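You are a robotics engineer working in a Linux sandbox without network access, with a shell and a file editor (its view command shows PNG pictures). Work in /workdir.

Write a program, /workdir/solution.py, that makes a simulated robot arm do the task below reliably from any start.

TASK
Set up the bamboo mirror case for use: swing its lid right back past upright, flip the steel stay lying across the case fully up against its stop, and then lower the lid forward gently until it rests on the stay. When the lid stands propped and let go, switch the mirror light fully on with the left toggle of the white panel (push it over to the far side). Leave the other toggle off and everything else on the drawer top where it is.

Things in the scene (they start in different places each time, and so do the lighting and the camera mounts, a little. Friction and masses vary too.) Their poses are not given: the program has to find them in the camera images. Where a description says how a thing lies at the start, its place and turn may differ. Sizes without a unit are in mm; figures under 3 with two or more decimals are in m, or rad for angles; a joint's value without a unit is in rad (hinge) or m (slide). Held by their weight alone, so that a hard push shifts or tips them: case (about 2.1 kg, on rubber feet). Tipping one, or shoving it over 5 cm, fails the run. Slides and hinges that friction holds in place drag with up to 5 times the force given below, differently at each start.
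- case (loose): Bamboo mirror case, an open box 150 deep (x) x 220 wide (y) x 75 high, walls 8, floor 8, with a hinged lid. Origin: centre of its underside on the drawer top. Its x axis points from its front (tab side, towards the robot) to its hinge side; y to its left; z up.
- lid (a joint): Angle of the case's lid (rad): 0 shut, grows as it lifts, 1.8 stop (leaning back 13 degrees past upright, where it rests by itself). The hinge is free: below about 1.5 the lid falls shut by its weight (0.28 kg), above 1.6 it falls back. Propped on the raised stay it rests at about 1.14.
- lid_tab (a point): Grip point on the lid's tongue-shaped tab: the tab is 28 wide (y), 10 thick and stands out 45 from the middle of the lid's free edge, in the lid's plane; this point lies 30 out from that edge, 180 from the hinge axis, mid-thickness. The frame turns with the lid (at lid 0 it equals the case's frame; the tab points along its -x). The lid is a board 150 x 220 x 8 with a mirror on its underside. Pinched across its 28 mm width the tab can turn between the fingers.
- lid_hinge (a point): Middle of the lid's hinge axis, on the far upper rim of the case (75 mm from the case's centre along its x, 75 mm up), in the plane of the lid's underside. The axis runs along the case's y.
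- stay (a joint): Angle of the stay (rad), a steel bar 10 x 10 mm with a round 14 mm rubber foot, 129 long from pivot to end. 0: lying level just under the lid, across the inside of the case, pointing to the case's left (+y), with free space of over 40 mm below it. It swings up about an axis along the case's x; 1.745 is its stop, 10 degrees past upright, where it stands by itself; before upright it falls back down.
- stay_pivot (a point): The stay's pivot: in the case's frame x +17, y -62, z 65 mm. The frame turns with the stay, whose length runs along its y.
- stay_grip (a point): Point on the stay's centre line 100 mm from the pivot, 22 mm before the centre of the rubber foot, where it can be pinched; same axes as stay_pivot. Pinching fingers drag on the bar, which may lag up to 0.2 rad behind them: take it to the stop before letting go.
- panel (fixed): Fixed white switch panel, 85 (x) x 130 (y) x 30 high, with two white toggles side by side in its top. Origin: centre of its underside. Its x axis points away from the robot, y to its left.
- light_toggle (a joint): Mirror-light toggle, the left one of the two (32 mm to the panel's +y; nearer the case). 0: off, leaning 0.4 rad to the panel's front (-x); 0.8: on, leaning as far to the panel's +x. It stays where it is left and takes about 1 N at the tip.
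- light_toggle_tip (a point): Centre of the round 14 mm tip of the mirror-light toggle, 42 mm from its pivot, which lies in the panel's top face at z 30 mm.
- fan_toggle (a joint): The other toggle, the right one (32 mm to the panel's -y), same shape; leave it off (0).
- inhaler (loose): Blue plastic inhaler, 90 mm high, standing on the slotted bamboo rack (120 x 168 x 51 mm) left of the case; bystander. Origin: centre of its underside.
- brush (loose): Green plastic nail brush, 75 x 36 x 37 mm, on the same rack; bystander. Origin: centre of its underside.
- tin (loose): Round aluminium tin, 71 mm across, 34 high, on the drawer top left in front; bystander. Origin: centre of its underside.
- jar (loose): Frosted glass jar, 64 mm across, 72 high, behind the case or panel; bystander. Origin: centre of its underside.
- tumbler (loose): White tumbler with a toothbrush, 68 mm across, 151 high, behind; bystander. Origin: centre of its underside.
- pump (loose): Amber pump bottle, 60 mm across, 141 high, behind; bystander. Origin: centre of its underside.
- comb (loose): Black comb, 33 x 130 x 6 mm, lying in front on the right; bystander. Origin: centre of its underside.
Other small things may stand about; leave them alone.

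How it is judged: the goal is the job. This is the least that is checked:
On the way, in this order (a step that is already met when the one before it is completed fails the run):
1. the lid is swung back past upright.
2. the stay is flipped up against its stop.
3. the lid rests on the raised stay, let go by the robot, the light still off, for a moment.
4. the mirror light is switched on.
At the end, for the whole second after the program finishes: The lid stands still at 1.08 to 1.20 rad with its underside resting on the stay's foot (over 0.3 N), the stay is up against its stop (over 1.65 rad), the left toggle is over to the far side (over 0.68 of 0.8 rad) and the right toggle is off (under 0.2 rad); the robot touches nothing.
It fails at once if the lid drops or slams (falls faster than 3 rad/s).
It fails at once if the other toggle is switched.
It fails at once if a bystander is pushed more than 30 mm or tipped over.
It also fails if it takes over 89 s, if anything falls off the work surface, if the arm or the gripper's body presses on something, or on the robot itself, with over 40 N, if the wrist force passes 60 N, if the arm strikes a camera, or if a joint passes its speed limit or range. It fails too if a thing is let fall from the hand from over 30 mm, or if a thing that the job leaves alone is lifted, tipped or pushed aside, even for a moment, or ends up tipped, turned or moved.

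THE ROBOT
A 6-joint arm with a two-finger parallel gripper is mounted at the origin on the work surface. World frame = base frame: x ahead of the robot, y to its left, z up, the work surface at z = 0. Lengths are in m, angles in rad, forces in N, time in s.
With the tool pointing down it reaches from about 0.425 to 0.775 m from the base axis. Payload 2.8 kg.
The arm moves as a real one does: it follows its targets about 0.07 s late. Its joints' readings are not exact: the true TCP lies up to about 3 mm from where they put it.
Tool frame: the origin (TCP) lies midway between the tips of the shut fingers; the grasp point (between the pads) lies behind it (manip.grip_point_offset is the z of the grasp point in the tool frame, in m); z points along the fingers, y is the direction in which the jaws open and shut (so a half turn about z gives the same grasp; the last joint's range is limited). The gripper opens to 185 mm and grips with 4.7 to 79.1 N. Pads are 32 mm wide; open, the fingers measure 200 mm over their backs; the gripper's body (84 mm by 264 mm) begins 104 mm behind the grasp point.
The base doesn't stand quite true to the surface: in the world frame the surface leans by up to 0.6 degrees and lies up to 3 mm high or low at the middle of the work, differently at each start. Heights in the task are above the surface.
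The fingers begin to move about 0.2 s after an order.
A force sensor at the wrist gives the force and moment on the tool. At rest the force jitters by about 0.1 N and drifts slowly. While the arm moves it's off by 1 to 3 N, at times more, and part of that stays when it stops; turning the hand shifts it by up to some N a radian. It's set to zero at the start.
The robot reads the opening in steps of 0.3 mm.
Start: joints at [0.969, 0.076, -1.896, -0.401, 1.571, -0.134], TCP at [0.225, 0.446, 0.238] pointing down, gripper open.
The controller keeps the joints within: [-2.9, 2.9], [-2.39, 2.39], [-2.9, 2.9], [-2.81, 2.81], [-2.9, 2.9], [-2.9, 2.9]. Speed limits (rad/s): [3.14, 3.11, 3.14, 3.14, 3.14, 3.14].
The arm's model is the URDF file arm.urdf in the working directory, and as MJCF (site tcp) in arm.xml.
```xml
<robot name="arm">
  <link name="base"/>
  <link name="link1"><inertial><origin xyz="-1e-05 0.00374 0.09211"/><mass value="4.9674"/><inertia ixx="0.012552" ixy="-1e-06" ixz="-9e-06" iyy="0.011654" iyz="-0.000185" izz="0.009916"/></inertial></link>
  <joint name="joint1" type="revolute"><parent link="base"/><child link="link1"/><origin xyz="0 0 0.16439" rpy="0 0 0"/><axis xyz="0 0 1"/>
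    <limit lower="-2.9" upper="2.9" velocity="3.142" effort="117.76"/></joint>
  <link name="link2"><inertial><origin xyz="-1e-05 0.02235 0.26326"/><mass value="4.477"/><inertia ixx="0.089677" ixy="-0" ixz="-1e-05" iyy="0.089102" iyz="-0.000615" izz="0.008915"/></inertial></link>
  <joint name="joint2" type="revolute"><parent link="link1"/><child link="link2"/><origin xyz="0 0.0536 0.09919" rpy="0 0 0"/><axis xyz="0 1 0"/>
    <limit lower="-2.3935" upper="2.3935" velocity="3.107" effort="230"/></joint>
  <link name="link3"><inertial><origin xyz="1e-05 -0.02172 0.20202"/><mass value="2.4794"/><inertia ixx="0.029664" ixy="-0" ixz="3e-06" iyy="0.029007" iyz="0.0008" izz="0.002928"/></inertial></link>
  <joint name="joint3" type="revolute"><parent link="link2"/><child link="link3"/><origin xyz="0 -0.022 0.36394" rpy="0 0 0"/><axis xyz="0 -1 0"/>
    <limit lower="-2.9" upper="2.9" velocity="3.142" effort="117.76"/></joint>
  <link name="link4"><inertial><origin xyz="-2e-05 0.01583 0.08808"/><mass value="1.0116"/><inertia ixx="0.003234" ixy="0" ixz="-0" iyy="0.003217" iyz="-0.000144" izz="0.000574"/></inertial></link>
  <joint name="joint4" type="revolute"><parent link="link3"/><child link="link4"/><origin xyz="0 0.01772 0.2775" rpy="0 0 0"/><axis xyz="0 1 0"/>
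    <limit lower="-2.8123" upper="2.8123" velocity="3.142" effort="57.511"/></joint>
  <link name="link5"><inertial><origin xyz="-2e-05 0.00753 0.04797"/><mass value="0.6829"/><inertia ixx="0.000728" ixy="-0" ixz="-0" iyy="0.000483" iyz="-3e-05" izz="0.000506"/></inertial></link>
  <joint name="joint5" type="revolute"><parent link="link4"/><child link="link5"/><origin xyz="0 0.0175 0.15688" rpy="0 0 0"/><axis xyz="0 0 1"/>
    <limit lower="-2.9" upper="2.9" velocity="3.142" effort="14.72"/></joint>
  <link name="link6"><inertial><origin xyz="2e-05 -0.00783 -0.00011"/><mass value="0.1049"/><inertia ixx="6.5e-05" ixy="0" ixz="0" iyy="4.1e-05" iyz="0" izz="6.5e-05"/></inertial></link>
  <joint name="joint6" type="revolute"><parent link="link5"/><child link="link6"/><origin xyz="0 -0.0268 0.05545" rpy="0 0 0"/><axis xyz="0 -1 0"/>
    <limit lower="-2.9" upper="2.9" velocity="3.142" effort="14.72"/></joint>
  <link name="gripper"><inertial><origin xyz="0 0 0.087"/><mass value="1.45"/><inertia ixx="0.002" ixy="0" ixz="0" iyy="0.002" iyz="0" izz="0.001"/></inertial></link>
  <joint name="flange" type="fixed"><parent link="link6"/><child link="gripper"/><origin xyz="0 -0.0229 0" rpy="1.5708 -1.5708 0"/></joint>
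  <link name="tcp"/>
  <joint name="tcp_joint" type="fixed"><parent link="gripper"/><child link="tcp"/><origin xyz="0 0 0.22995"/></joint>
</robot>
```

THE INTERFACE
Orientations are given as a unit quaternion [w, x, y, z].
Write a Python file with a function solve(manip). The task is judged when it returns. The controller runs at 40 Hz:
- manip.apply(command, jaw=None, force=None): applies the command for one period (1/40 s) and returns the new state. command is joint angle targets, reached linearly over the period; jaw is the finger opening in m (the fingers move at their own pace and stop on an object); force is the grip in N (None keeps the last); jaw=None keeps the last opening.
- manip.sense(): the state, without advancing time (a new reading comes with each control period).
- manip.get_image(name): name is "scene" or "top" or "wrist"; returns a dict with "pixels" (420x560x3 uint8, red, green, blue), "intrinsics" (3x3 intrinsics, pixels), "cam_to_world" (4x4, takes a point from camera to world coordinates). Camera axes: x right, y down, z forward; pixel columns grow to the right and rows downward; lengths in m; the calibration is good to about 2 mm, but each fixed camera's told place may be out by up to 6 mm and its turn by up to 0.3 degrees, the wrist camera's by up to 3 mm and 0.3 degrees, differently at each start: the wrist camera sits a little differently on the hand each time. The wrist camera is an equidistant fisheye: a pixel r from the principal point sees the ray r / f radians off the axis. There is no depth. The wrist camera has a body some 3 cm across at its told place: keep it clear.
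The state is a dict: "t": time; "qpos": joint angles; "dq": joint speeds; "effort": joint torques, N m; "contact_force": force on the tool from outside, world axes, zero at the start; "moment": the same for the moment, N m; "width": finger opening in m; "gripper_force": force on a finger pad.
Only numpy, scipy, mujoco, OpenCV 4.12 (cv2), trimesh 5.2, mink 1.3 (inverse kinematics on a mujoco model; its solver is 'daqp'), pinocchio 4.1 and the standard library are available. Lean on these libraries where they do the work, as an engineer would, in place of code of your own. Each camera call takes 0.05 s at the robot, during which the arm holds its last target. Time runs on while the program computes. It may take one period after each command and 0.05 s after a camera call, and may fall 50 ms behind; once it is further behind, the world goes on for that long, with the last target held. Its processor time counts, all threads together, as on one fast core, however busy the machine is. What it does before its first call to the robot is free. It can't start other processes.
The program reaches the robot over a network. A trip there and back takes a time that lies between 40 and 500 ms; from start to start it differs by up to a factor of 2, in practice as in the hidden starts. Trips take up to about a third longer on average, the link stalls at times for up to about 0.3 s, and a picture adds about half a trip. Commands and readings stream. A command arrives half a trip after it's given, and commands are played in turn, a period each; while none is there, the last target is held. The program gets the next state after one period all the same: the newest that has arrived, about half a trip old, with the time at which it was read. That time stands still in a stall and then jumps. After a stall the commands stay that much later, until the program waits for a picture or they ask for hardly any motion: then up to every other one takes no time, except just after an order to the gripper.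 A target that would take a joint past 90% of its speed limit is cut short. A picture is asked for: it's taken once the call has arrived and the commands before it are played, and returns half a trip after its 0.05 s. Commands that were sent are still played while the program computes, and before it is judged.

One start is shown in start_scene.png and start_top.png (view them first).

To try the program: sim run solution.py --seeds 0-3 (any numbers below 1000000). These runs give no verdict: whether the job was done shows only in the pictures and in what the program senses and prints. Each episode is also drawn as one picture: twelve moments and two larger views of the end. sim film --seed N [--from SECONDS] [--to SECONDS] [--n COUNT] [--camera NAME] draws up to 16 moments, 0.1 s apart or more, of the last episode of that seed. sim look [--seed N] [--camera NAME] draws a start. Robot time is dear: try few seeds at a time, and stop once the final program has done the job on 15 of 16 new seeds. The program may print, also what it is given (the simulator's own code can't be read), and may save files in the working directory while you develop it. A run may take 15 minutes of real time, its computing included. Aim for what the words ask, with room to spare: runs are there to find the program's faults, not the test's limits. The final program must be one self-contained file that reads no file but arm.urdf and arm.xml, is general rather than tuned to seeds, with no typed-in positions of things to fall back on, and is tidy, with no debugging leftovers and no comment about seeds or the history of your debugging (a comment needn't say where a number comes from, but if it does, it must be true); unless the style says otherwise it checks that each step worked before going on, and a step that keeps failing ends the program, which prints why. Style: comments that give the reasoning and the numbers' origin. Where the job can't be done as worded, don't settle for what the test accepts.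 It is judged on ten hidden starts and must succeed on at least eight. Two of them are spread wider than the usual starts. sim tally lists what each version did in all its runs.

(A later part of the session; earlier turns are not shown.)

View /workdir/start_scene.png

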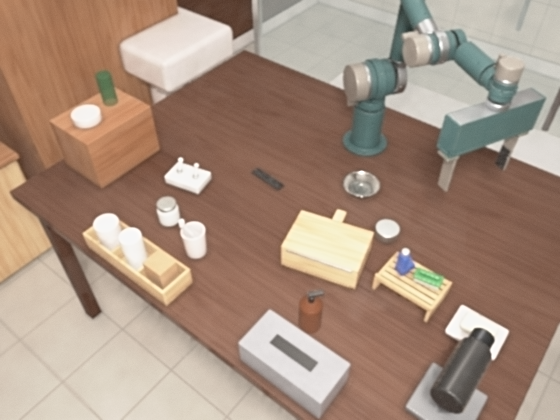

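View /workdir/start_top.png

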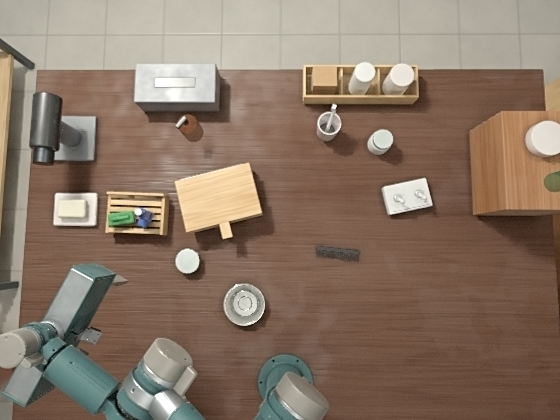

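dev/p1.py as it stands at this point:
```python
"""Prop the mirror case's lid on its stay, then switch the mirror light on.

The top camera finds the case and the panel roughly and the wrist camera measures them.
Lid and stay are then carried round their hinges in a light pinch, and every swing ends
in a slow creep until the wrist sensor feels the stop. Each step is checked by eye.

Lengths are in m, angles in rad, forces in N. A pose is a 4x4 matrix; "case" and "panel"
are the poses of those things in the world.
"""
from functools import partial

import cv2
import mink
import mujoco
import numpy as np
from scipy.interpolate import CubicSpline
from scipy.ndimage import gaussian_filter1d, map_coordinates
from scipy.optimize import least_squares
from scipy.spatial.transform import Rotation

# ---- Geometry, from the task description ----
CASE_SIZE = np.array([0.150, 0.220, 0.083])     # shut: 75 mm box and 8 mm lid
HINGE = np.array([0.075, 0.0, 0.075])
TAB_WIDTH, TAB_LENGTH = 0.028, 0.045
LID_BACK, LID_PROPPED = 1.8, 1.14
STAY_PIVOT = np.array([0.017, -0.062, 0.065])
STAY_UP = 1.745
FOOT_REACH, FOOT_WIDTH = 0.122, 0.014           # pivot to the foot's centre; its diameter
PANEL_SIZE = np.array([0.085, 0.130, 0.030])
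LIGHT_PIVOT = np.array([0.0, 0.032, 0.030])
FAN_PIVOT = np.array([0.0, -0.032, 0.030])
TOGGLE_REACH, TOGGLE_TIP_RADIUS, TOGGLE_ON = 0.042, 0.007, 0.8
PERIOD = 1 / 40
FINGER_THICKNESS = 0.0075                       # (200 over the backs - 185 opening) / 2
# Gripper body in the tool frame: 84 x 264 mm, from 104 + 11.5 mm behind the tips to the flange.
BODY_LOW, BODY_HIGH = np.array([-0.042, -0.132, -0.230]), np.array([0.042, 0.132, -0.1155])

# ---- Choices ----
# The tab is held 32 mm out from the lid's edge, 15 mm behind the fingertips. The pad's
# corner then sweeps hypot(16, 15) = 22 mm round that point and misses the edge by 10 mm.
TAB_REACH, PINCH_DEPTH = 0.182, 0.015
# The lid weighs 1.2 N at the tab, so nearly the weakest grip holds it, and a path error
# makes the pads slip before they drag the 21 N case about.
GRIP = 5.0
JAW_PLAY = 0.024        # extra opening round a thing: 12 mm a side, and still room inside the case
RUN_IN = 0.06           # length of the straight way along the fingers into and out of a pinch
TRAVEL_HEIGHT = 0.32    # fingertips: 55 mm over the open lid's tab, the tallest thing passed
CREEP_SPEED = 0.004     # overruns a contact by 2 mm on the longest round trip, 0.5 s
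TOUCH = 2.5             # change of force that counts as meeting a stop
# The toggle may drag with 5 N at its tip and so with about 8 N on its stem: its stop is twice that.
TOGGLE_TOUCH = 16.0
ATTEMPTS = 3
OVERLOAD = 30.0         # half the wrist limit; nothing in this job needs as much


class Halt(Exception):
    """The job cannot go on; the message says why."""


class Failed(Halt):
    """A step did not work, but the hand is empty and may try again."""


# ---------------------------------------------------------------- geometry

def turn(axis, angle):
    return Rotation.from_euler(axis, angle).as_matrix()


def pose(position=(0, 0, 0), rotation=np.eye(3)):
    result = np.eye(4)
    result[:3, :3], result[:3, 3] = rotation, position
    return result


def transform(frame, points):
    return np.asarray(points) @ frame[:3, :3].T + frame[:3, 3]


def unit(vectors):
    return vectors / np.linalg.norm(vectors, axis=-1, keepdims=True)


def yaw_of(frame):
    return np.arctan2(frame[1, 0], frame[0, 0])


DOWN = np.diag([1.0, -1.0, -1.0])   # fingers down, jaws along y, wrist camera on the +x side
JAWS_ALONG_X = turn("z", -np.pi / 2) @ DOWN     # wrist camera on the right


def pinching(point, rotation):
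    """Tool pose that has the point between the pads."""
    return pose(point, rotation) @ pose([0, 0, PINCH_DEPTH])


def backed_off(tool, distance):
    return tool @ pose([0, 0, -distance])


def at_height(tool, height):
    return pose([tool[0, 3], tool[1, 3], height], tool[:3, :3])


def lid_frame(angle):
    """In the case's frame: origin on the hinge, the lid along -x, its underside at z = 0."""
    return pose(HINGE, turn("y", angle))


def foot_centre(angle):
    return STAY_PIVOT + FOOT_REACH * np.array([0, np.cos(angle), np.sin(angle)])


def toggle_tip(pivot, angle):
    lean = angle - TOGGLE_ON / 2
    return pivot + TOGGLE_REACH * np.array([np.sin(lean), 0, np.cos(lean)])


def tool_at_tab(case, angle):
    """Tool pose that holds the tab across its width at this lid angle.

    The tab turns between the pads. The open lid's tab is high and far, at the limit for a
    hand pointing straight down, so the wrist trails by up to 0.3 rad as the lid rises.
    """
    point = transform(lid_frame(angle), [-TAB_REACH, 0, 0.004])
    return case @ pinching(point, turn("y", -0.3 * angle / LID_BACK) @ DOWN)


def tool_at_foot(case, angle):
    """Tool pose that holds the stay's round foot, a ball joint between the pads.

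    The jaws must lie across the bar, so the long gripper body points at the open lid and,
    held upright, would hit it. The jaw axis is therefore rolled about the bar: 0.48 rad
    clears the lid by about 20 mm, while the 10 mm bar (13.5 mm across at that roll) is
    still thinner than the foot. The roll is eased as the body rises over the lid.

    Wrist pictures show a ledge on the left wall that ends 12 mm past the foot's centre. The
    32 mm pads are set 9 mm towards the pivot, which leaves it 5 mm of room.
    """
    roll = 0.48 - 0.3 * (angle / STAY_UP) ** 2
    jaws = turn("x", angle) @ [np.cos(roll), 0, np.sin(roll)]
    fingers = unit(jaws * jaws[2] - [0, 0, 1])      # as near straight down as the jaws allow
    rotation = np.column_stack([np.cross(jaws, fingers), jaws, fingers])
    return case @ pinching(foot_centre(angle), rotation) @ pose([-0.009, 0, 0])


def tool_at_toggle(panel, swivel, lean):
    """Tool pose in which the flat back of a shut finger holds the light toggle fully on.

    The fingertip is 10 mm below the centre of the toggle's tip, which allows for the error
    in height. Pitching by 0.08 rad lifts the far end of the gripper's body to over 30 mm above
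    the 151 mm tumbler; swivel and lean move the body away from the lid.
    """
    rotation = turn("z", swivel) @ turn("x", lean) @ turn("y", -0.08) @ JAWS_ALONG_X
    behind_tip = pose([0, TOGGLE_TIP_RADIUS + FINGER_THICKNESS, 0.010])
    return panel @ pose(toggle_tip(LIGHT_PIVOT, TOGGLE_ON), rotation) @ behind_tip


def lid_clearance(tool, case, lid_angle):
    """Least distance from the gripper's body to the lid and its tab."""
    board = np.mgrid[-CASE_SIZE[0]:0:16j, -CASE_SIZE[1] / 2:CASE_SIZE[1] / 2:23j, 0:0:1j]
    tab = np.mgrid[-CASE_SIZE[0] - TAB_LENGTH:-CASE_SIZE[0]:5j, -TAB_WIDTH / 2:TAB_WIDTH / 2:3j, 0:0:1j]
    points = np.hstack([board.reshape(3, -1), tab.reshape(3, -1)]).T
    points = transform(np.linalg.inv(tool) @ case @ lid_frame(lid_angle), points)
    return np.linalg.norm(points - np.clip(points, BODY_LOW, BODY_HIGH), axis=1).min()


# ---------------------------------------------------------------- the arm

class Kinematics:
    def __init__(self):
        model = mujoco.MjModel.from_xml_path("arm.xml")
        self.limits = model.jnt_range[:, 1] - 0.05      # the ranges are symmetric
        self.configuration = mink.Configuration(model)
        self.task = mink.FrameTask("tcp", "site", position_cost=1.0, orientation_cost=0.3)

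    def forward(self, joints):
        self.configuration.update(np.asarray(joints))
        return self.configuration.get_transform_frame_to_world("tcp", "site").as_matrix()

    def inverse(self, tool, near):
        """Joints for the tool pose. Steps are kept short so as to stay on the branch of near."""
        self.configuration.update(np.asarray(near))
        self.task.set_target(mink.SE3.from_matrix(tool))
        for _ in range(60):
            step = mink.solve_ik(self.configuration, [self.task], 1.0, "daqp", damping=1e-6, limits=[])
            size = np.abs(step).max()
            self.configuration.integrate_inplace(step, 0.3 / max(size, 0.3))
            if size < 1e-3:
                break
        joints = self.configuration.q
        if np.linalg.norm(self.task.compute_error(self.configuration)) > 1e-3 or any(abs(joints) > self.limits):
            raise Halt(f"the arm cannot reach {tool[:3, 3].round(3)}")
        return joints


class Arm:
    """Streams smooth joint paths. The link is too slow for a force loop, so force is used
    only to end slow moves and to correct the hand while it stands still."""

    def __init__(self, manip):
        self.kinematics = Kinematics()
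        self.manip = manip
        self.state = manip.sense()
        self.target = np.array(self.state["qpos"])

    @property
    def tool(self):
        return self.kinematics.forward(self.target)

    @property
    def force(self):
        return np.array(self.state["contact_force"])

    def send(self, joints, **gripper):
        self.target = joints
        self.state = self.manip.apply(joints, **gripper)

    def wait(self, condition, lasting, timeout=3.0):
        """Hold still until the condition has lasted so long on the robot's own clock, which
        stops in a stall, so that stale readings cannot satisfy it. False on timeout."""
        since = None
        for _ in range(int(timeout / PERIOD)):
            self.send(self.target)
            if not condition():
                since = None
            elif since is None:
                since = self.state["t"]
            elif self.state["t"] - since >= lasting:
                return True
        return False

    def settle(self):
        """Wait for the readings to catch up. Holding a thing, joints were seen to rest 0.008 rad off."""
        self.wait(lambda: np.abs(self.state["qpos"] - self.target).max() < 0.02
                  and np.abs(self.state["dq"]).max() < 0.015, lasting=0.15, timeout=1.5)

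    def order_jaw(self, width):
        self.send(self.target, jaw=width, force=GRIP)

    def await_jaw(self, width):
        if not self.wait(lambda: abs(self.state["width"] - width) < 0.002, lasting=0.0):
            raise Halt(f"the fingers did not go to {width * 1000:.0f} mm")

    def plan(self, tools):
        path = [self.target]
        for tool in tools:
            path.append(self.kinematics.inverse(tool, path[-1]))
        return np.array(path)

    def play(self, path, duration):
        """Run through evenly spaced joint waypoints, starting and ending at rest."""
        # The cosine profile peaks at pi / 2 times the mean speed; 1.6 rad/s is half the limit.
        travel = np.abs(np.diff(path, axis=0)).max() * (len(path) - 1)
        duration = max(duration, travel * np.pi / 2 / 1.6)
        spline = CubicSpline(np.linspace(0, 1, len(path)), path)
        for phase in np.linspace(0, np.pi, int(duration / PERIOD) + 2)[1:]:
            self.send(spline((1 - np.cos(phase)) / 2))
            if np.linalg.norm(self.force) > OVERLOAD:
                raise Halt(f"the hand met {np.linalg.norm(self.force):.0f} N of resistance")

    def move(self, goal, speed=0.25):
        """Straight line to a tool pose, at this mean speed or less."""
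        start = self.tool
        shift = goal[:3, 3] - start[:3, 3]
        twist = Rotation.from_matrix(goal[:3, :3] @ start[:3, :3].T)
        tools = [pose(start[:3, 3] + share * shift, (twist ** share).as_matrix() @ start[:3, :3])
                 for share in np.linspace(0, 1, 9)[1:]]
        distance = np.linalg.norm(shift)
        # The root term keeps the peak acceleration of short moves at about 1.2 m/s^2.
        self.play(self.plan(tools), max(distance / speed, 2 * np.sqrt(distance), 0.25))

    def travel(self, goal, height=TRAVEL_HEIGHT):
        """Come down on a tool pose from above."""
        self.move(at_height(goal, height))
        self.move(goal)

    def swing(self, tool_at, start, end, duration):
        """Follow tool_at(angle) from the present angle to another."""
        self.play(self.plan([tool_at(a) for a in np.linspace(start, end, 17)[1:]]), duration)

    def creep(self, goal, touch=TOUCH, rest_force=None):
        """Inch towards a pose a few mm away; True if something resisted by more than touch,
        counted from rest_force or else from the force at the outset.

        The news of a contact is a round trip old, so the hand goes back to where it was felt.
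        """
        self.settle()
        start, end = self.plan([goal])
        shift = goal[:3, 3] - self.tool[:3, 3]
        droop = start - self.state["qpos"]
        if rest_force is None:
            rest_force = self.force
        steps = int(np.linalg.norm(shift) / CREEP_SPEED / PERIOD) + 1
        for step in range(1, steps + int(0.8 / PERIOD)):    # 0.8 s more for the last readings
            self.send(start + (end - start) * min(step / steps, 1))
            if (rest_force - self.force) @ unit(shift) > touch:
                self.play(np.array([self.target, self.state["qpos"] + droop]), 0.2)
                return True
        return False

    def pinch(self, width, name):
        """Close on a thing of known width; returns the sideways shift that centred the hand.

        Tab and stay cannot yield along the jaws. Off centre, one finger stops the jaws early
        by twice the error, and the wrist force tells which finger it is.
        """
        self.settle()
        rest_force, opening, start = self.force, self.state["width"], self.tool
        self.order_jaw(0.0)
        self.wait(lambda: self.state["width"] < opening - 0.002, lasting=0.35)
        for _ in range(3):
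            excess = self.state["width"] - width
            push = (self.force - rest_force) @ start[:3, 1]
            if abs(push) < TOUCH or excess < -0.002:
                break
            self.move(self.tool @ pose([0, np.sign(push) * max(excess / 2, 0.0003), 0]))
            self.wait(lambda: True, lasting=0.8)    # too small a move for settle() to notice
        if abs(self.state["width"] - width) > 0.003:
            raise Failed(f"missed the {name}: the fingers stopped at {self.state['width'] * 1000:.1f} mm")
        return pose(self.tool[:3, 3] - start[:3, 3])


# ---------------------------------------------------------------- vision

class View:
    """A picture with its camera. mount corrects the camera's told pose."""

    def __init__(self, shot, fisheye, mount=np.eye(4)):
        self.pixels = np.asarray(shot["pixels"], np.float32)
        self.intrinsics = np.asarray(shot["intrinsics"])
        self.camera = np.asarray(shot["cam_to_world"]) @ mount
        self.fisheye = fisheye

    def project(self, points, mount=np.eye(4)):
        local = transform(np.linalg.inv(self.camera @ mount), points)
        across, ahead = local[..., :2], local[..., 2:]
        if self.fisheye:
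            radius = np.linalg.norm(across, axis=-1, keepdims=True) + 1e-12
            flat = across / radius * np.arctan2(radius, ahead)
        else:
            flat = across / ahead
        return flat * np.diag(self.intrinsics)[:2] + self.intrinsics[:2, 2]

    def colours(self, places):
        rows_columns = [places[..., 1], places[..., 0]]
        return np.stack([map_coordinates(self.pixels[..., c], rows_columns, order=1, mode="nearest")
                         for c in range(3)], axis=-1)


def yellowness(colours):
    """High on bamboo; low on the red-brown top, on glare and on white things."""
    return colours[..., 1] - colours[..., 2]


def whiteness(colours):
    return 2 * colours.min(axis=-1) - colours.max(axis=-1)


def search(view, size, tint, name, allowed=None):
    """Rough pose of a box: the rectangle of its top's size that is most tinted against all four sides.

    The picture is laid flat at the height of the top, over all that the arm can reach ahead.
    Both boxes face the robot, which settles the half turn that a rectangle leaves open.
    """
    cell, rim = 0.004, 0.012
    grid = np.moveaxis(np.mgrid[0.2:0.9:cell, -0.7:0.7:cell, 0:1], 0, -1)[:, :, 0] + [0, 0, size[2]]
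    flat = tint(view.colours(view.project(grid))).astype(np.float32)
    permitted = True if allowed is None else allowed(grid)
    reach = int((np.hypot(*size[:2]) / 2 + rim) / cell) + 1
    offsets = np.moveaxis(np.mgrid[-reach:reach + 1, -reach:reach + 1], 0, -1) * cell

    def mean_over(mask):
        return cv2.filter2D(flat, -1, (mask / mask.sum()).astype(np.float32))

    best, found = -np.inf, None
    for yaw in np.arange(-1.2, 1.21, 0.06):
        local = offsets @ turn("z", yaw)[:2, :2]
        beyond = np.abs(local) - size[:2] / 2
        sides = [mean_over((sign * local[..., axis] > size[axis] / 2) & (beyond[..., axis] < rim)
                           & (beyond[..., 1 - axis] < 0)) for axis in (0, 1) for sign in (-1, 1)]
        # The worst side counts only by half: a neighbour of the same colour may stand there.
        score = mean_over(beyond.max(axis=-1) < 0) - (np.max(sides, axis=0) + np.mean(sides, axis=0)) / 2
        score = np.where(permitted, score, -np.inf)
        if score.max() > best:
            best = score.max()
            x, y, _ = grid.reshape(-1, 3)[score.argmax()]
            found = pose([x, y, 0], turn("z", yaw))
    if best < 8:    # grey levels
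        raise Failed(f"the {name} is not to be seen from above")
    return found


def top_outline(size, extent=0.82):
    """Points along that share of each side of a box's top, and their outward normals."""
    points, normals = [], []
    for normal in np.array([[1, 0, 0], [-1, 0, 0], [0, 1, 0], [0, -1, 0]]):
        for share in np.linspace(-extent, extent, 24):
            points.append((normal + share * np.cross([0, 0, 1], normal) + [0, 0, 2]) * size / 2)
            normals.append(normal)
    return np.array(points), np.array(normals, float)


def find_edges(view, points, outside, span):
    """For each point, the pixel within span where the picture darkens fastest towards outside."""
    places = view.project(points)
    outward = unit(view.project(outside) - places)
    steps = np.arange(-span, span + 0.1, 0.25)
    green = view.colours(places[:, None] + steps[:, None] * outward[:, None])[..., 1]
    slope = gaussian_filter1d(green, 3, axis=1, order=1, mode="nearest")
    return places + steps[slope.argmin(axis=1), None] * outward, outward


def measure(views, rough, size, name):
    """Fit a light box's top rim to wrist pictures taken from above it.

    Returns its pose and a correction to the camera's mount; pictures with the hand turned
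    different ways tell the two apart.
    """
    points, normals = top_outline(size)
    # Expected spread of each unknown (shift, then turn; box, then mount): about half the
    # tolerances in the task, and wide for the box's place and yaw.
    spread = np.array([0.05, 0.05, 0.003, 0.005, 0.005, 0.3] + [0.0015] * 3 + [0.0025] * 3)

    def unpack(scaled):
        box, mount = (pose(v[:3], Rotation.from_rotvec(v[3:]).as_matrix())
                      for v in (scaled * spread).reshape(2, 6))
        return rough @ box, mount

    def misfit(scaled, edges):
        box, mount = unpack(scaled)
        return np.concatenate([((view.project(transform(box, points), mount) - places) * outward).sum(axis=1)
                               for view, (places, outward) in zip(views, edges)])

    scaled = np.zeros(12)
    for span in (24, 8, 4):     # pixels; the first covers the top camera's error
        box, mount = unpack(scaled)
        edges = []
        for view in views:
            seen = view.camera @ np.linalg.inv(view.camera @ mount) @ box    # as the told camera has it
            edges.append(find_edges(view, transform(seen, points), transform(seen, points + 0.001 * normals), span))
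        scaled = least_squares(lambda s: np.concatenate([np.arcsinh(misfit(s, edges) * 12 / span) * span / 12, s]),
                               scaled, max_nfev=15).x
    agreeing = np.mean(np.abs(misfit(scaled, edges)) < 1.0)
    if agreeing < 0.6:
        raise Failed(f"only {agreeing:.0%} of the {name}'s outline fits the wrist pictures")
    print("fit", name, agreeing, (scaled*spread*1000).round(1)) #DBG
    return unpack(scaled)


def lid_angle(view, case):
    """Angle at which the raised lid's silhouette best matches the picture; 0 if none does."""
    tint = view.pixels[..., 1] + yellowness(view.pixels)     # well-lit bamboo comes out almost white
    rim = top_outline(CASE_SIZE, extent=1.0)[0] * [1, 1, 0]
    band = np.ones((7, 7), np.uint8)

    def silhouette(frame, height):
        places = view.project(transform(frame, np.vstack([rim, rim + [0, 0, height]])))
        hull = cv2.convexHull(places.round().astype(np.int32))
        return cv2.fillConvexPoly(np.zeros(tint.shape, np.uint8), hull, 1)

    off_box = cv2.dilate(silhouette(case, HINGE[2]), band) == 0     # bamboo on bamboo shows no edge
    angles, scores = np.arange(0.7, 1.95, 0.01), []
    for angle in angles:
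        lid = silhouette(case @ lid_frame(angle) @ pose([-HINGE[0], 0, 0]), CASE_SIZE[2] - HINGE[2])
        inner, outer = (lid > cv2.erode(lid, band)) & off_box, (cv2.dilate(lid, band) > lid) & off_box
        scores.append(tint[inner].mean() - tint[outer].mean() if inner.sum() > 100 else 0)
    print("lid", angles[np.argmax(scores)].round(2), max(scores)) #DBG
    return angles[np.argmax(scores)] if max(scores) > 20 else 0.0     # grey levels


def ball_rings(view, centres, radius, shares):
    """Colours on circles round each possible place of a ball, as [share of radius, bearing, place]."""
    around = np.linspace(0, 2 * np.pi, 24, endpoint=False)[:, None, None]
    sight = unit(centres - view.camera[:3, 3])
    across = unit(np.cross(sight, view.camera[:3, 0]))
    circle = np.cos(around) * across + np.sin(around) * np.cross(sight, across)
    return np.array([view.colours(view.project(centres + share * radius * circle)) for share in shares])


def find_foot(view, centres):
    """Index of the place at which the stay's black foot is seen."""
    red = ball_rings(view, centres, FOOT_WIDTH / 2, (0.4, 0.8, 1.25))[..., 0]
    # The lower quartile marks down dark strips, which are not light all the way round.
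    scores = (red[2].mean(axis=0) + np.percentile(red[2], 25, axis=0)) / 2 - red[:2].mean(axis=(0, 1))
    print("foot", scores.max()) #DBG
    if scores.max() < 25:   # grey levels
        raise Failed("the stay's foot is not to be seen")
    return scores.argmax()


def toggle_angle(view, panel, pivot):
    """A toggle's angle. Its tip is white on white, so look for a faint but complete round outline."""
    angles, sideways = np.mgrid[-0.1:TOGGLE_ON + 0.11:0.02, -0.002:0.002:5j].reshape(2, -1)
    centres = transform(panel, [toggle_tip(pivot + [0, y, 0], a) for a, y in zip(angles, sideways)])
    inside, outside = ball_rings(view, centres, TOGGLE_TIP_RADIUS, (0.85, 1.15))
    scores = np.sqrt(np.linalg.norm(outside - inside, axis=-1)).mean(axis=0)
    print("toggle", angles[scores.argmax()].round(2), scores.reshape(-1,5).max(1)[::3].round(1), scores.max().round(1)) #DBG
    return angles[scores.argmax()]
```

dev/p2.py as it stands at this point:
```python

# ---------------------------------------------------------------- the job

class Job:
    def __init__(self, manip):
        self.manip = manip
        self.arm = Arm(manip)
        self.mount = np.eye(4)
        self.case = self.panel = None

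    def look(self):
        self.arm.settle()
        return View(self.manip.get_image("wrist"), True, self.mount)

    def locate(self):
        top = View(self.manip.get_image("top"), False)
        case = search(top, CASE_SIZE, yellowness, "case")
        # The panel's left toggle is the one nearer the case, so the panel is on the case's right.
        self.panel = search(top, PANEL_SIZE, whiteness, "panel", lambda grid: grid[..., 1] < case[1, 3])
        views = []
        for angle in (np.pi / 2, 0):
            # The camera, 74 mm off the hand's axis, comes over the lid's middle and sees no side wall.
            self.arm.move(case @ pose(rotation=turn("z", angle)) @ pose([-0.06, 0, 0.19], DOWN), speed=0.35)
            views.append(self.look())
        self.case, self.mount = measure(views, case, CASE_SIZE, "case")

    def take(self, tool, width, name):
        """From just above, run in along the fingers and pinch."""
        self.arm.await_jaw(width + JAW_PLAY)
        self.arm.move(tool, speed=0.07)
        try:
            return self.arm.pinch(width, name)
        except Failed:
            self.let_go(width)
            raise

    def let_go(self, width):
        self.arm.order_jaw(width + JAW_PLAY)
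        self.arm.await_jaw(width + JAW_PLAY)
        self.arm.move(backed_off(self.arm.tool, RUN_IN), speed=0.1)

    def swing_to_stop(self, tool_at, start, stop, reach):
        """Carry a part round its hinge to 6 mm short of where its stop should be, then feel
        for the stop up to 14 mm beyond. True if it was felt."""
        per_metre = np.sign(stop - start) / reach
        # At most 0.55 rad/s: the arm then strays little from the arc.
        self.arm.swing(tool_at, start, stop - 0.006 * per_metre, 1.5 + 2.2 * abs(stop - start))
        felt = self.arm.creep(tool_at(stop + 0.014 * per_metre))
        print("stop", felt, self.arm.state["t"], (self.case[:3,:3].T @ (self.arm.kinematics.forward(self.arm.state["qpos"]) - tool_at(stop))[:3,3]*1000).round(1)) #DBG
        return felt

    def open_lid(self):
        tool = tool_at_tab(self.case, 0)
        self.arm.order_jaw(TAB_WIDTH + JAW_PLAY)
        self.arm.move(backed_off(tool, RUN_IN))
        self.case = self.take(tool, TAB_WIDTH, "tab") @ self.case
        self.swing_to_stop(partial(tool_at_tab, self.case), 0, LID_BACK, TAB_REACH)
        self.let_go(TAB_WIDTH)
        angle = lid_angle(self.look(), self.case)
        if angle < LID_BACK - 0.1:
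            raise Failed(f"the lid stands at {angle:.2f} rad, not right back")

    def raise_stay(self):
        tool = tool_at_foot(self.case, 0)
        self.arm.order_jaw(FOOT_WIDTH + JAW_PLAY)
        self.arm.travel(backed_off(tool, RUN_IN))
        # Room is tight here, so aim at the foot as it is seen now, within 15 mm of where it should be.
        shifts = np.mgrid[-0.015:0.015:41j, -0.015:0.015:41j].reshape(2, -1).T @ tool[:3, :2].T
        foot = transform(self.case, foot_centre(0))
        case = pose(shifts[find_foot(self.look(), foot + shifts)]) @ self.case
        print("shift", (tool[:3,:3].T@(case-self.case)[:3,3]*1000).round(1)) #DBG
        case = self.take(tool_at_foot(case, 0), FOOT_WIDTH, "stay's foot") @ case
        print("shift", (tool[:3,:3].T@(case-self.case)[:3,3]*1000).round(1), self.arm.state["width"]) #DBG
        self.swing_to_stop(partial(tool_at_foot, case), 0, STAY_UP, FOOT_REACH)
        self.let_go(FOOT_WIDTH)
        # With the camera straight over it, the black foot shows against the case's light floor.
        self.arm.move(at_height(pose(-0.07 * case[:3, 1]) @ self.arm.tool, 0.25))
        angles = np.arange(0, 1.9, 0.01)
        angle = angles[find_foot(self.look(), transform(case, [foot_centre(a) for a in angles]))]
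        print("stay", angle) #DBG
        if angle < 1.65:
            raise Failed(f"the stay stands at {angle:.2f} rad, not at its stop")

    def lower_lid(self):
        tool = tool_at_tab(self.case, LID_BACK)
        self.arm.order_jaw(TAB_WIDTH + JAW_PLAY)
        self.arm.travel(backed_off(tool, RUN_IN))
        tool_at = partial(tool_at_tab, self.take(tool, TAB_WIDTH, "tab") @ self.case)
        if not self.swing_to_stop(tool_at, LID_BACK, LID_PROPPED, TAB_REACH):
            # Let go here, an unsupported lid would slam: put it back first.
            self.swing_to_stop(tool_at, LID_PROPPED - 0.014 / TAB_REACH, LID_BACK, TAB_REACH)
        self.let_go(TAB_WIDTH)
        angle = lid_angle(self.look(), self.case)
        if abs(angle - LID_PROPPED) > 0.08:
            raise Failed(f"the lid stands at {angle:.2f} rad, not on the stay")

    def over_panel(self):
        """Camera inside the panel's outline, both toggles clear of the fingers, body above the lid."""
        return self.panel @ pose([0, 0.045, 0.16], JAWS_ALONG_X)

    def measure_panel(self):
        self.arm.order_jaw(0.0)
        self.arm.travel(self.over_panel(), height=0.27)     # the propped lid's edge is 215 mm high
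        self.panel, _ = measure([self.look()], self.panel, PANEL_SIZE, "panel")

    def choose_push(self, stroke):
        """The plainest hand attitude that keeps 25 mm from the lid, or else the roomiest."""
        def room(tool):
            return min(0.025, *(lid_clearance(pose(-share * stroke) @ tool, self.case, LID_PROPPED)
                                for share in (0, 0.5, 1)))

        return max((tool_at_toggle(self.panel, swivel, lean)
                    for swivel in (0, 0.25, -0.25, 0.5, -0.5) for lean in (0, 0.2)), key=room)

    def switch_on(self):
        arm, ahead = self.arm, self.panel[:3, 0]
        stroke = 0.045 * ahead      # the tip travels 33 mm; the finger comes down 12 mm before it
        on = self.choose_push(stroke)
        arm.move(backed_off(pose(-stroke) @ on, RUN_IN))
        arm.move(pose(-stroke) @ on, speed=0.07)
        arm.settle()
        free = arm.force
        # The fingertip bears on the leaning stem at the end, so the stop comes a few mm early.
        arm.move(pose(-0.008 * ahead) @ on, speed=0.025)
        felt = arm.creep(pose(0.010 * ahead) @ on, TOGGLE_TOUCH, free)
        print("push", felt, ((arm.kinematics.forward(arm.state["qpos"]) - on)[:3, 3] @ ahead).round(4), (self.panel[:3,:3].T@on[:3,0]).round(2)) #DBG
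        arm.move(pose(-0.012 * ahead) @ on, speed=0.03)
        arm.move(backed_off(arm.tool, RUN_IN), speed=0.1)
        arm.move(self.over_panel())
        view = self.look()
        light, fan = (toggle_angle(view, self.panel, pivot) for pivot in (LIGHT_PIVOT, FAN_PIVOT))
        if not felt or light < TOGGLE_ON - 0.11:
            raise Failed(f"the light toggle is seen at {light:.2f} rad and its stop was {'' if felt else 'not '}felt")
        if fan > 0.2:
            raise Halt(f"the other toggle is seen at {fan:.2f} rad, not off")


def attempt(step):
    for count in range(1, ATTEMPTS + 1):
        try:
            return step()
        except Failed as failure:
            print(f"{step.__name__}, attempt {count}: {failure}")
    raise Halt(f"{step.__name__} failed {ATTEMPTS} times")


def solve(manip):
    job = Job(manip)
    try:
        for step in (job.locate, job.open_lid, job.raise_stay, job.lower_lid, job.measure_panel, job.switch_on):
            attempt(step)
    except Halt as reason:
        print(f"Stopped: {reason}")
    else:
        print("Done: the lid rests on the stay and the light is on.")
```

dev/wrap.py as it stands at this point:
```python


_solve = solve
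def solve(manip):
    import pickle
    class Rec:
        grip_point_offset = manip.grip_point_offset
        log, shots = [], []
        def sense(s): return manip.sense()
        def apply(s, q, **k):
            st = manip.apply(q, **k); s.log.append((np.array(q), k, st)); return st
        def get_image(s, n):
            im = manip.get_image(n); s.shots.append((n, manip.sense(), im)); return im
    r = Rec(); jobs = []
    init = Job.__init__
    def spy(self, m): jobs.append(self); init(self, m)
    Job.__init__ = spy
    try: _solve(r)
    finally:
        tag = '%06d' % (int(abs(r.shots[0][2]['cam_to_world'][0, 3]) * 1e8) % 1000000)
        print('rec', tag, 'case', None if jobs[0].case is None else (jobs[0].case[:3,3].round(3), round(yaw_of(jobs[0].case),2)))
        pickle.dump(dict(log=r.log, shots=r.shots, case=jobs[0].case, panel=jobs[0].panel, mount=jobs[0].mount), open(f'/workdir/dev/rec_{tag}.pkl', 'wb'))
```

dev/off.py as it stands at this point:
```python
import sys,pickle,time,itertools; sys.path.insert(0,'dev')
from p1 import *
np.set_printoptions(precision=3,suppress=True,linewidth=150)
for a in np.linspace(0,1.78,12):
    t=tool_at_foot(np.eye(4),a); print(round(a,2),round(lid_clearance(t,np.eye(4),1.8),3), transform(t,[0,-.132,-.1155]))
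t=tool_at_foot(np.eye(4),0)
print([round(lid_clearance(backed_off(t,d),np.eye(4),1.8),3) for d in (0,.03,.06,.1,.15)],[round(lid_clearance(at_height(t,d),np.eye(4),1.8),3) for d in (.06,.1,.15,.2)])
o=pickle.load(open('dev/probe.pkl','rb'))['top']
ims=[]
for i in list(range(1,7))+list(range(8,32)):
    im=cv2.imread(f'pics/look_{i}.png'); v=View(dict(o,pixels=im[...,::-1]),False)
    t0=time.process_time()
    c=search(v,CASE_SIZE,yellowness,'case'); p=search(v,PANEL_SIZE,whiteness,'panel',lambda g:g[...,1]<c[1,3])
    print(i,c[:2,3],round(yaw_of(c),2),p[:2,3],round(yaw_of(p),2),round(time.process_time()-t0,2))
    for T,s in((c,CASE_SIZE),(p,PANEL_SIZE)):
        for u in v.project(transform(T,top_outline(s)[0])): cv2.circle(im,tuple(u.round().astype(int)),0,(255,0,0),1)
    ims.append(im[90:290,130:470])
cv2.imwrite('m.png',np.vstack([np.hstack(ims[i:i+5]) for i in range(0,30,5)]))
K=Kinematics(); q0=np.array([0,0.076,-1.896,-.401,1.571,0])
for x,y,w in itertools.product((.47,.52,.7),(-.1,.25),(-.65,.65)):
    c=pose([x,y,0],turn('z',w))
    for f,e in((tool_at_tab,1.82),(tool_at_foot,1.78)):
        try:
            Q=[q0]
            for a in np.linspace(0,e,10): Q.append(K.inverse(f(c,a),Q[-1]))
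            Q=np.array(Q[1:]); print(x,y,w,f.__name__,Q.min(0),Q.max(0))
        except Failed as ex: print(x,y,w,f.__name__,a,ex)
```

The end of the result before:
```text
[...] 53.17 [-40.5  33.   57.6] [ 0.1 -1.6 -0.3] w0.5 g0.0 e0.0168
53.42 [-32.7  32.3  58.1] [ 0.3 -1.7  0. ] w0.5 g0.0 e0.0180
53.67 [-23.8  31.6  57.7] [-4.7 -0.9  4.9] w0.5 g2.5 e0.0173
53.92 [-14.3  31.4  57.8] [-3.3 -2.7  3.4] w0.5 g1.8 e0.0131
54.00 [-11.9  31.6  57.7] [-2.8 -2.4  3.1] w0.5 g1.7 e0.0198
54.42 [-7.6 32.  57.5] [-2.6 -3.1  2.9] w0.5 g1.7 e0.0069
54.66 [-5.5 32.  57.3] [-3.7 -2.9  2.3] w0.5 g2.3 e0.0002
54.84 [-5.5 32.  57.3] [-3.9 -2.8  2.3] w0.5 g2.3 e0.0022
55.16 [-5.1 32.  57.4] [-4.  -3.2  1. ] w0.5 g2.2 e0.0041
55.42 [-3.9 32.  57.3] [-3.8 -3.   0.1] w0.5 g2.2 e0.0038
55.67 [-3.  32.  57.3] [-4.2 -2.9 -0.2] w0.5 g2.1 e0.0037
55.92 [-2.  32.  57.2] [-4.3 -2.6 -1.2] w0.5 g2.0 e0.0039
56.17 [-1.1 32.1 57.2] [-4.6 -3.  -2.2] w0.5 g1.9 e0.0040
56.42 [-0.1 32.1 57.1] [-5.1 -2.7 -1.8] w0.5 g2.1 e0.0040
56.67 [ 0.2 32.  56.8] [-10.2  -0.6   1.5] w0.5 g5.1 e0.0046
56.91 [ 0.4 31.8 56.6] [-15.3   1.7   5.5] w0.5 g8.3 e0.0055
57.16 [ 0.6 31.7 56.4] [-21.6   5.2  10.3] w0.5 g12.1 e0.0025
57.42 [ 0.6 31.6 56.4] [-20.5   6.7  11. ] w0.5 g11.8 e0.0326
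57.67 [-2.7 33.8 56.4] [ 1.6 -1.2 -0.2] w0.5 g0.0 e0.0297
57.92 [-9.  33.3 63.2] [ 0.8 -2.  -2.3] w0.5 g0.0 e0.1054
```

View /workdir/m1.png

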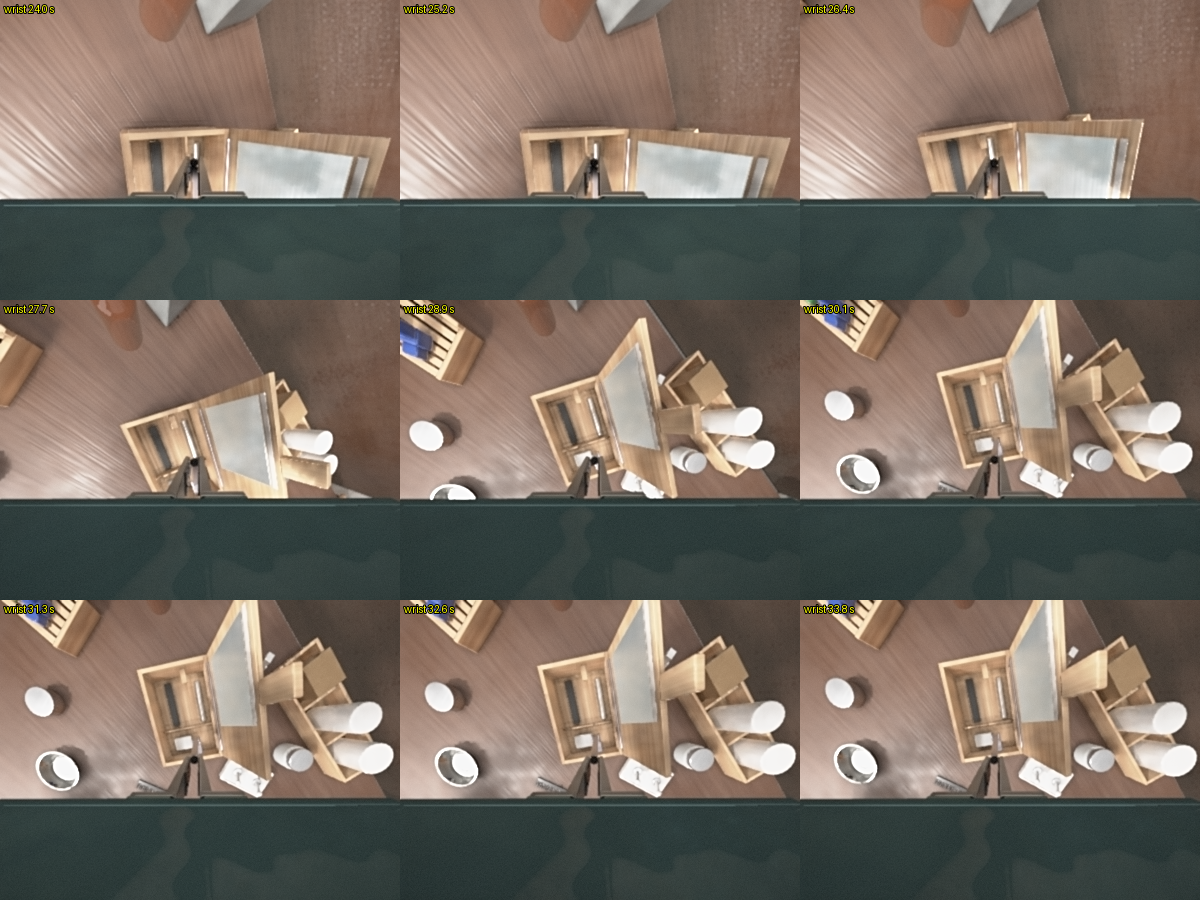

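```bash
cd /workdir; python3 - <<'E'
s=open('dev/p1.py').read()
def rep(a,b):
    global s
    assert s.count(a)==1,a
    s=s.replace(a,b)
def between(a,b,new):
    global s
    i=s.index(a); j=s.index(b,i); s=s[:i]+new+s[j:]
s=s[:s.index("\ndef toggle_angle")]
rep("Each step is checked by eye.","Lid and stay are then checked in a\nwrist picture; the toggle, white on white, is checked by where its stop is felt.")
rep("FAN_PIVOT = np.array([0.0, -0.032, 0.030])\n","")
between("def toggle_tip","def tool_at_tab","")
rep("TOGGLE_REACH, TOGGLE_TIP_RADIUS, TOGGLE_ON = 0.042, 0.007, 0.8\n","TOGGLE_TIP_RADIUS = 0.007\n")
rep("LIGHT_PIVOT = np.array([0.0, 0.032, 0.030])","LIGHT_TIP_ON = np.array([0.042 * np.sin(0.4), 0.032, 0.030 + 0.042 * np.cos(0.4)])")
rep("toggle_tip(LIGHT_PIVOT, TOGGLE_ON)","LIGHT_TIP_ON")
rep("which leaves it 5 mm of room.","which leaves it 5 mm of room. A foot that\n    spins between the pads wanders towards their edge, so the hand turns half way with it.")
rep("    fingers = unit(jaws * jaws[2] - [0, 0, 1])      # as near straight down as the jaws allow\n",
'''    heading = turn("x", angle / 2) @ [0, 0, -1]
    fingers = unit(heading - (heading @ jaws) * jaws)
''')
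rep("if abs(push) < TOUCH or excess < -0.002:","if abs(push) < TOUCH or excess < 0.001:")
rep("max(excess / 2, 0.0003)","excess / 2")
rep("its stop is twice that.\nTOGGLE_TOUCH = 16.0","well over that is its stop.\nTOGGLE_TOUCH = 13.0")
between("OVERLOAD = 30.0","\n","OVERLOAD = 40.0         # two thirds of the wrist's limit; nothing in this job needs as much")
rep("def measure(views, rough, size, name):","def measure(views, rough, outline, name):")
rep("    points, normals = top_outline(size)\n","    points, normals = outline\n")
rep("agreeing < 0.6","agreeing < 0.5")
open('dev/p1.py','w').write(s)
s=open('dev/p2.py').read()
rep('''        self.case, self.mount = measure(views, case, CASE_SIZE, "case")''','''        points, normals = top_outline(CASE_SIZE)
        plain = normals[:, 0] <= 0      # the steel hinge stands out behind the rear edge
        self.case, correction = measure(views, case, (points[plain], normals[plain]), "case")
        self.mount = self.mount @ correction''')
rep("self.panel, PANEL_SIZE, \"panel\")","self.panel, top_outline(PANEL_SIZE), \"panel\")")
rep("at_height(pose(-0.07 * case[:3, 1]) @ self.arm.tool, 0.25))",'case @ pose(foot_centre(STAY_UP) + [0, -0.075, 0.065], turn("z", np.pi / 2) @ DOWN), speed=0.06)')
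between("        felt = arm.creep(pose(0.010","def attempt",'''        felt = arm.creep(pose(0.010 * ahead) @ on, TOGGLE_TOUCH, free)
        short = (on - arm.kinematics.forward(arm.state["qpos"]))[:3, 3] @ ahead
        print("push", felt, short.round(4), (self.panel[:3,:3].T@on[:3,0]).round(2)) #DBG
        arm.move(pose(-0.012 * ahead) @ arm.tool, speed=0.03)
        arm.move(backed_off(arm.tool, RUN_IN), speed=0.1)
        arm.move(self.over_panel())
        arm.settle()
        if not felt:
            raise Failed("the finger did not meet the light toggle's stop")
        if short > 0.006:   # 2 to 3 mm is what the stem accounts for; the arm may be 3 mm out
            raise Failed(f"the light toggle stuck {short * 1000:.0f} mm short")


''')
rep('''LID_BACK, TAB_REACH)
        self.let_go(TAB_WIDTH)
        angle = lid_angle(self.look(), self.case)
        if abs(''','''LID_BACK, TAB_REACH)
            self.let_go(TAB_WIDTH)
            if self.stay_angle(self.case) < STAY_UP - 0.09:
                attempt(self.raise_stay)
            raise Failed("the lid did not meet the stay")
        self.let_go(TAB_WIDTH)
        angle = lid_angle(self.look(), self.case)
        if abs(''')
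i=s.index("        # With the camera straight over it"); j=s.index('        print("stay"')
body=s[i:j]
s=s[:i]+"        angle = self.stay_angle(case)\n"+s[j:]
rep("    def raise_stay","    def stay_angle(self, case):\n"+body.replace("angle = angles[","return angles[")+"\n    def raise_stay")
rep("angle < 1.65","angle < STAY_UP - 0.09")
rep('''        self.arm.move(case @ pose(foot_centre(STAY_UP) + [0, -0.075, 0.065], turn("z", np.pi / 2) @ DOWN), speed=0.06)''','''        beside = foot_centre(STAY_UP) + [0, -0.075, 0.065]
        self.arm.move(case @ pose(beside, turn("z", np.pi / 2) @ DOWN), speed=0.06)''')
open('dev/p2.py','w').write(s)
s=open('dev/wrap.py').read()
rep("    try: _solve(r)\n","    try: _solve(r); r.get_image('wrist'); r.get_image('scene'); r.get_image('top')\n")
open('dev/wrap.py','w').write(s)
s=open('dev/off.py').read()
between("o=pickle","K=Kin","")
open('dev/off.py','w').write(s.replace("(.47,.52,.7)","(.45,.7)"))
E
python3 dev/off.py
```

```text
0.0 0.019 [-0.146  0.051  0.093]
0.16 0.024 [-0.147  0.054  0.113]
0.32 0.026 [-0.146  0.053  0.135]
0.49 0.025 [-0.145  0.047  0.158]
0.65 0.024 [-0.144  0.037  0.18 ]
0.81 0.029 [-0.142  0.022  0.201]
0.97 0.039 [-0.14   0.002  0.22 ]
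1.13 0.042 [-0.137 -0.023  0.236]
1.29 0.047 [-0.135 -0.051  0.246]
1.46 0.054 [-0.132 -0.082  0.252]
1.62 0.061 [-0.128 -0.115  0.252]
1.78 0.069 [-0.125 -0.148  0.246]
[np.float64(0.019), np.float64(0.039), np.float64(0.059), np.float64(0.087), np.float64(0.131)] [np.float64(0.022), np.float64(0.031), np.float64(0.058), np.float64(0.102)]
0.45 -0.1 -0.65 tool_at_tab [-0.389 -0.111 -2.683 -1.37   1.494  0.249] [-0.275  0.257 -2.039 -0.808  1.571  0.375]
0.45 -0.1 -0.65 tool_at_foot [-1.057  0.099 -2.704 -2.379  1.351 -1.937] [-0.158  0.97  -2.354 -0.569  2.408 -1.057]
0.45 -0.1 0.65 tool_at_tab [-0.603 -0.077 -2.569 -1.3    1.571 -1.252] [-0.286  0.302 -2.044 -0.628  1.814 -0.913]
0.45 -0.1 0.65 tool_at_foot [-0.6    0.178 -2.783 -2.251  1.918 -2.793] [-0.54   0.892 -0.643  0.863  2.045 -2.603]
0.45 0.25 -0.65 tool_at_tab [ 0.305  0.115 -2.289 -1.139  1.324  0.933] [ 0.581  0.421 -1.902 -0.617  1.571  1.231]
Traceback (most recent call last):
  File "/workdir/dev/off.py", line 14, in <module>
    for a in np.linspace(0,e,10): Q.append(K.inverse(f(c,a),Q[-1]))
                                           ~~~~~~~~~^^^^^^^^^^^^^^
  File "/workdir/dev/p1.py", line 190, in inverse
    raise Halt(f"the arm cannot reach {tool[:3, 3].round(3)}")
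p1.Halt: the arm cannot reach [0.428 0.192 0.17 ]
```

```bash
cd /workdir; sed -i 's/except Failed/except Halt/; s/((tool_at_tab,1.82),(tool_at_foot,1.78))/((tool_at_foot,1.86),)/' dev/off.py; for d in 1000 6 4; do sed -i -E "s#turn\(\"x\", angle / [0-9]+\)#turn(\"x\", angle / $d)#" dev/p1.py; echo $d; python3 -B dev/off.py | tail -8; rm -rf dev/__pycache__; done
```

```text
1000
0.45 -0.1 -0.65 tool_at_foot [-0.609  0.048 -2.55  -2.376  1.305 -1.396] [-0.14   0.97  -2.191 -0.632  1.579 -0.874]
0.45 -0.1 0.65 tool_at_foot [-0.54   0.149 -2.799 -2.251  1.54  -2.717] [-0.41   0.848 -1.844 -0.575  2.014 -2.306]
0.45 0.25 -0.65 tool_at_foot [ 0.196  0.002 -2.26  -1.463  1.117 -0.592] [ 0.603  0.737 -2.042 -0.67   1.605 -0.11 ]
0.45 0.25 0.65 tool_at_foot [ 0.206  0.257 -2.513 -2.383  1.548 -1.881] [ 0.463  0.984 -1.826 -0.547  1.672 -1.495]
0.7 -0.1 -0.65 tool_at_foot [-0.396  0.626 -1.595 -1.462  1.287 -1.183] [-0.087  1.021 -1.316 -0.35   1.587 -0.786]
0.7 -0.1 0.65 tool_at_foot [-0.319  0.678 -1.868 -1.451  1.543 -2.483] [-0.267  1.027 -0.541  0.031  1.961 -2.154]
0.7 0.25 -0.65 tool_at_foot [ 0.123  0.594 -1.4   -0.98   1.146 -0.664] [ 0.413  1.088 -1.108 -0.378  1.603 -0.28 ]
0.7 0.25 0.65 tool_at_foot [ 0.142  0.775 -1.673 -1.557  1.558 -1.945] [ 0.288  1.04  -0.507  0.061  1.746 -1.638]
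6
0.45 -0.1 -0.65 tool_at_foot [-0.789  0.025 -2.57  -2.376  1.35  -1.577] [-0.158  0.97  -2.279 -0.7    1.878 -0.938]
0.45 -0.1 0.65 tool_at_foot [-0.54   0.143 -2.783 -2.251  1.698 -2.717] [-0.487  0.848 -1.501 -0.092  2.014 -2.399]
0.45 0.25 -0.65 tool_at_foot [ 0.074  0.026 -2.594 -1.463  1.117 -0.683] [ 0.603  0.737 -2.13  -1.183  1.799 -0.156]
0.45 0.25 0.65 tool_at_foot [ 0.077  0.254 -2.516 -2.383  1.66  -2.027] [ 0.43   0.984 -1.718 -0.344  1.831 -1.569]
0.7 -0.1 -0.65 tool_at_foot [-0.508  0.584 -1.606 -1.462  1.325 -1.282] [-0.097  1.021 -1.541 -0.603  1.877 -0.839]
0.7 -0.1 0.65 tool_at_foot 1.6533333333333333 the arm cannot reach [ 0.759 -0.151  0.17 ]
0.7 0.25 -0.65 tool_at_foot [ 0.043  0.547 -1.76  -0.98   1.156 -0.714] [ 0.41   1.088 -1.214 -0.79   1.805 -0.328]
0.7 0.25 0.65 tool_at_foot 1.86 the arm cannot reach [0.774 0.179 0.165]
4
0.45 -0.1 -0.65 tool_at_foot [-0.876  0.029 -2.592 -2.376  1.351 -1.674] [-0.158  0.97  -2.307 -0.691  2.026 -0.97 ]
0.45 -0.1 0.65 tool_at_foot [-0.54   0.153 -2.783 -2.251  1.763 -2.717] [-0.519  0.848 -1.301  0.154  2.014 -2.449]
0.45 0.25 -0.65 tool_at_foot [ 0.001  0.176 -2.76  -1.683  1.117 -0.722] [ 0.603  0.737 -2.135 -1.346  1.917 -0.18 ]
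0.45 0.25 0.65 tool_at_foot [ 0.02   0.259 -2.518 -2.383  1.672 -2.11 ] [ 0.429  0.984 -1.648 -0.214  1.954 -1.601]
0.7 -0.1 -0.65 tool_at_foot [-0.564  0.587 -1.655 -1.462  1.326 -1.325] [-0.097  1.021 -1.595 -0.713  2.028 -0.862]
0.7 -0.1 0.65 tool_at_foot 1.6533333333333333 the arm cannot reach [ 0.758 -0.149  0.169]
0.7 0.25 -0.65 tool_at_foot [ 0.     0.58  -1.896 -1.218  1.156 -0.723] [ 0.41   1.088 -1.214 -0.923  1.918 -0.351]
0.7 0.25 0.65 tool_at_foot 1.86 the arm cannot reach [0.772 0.182 0.165]
```

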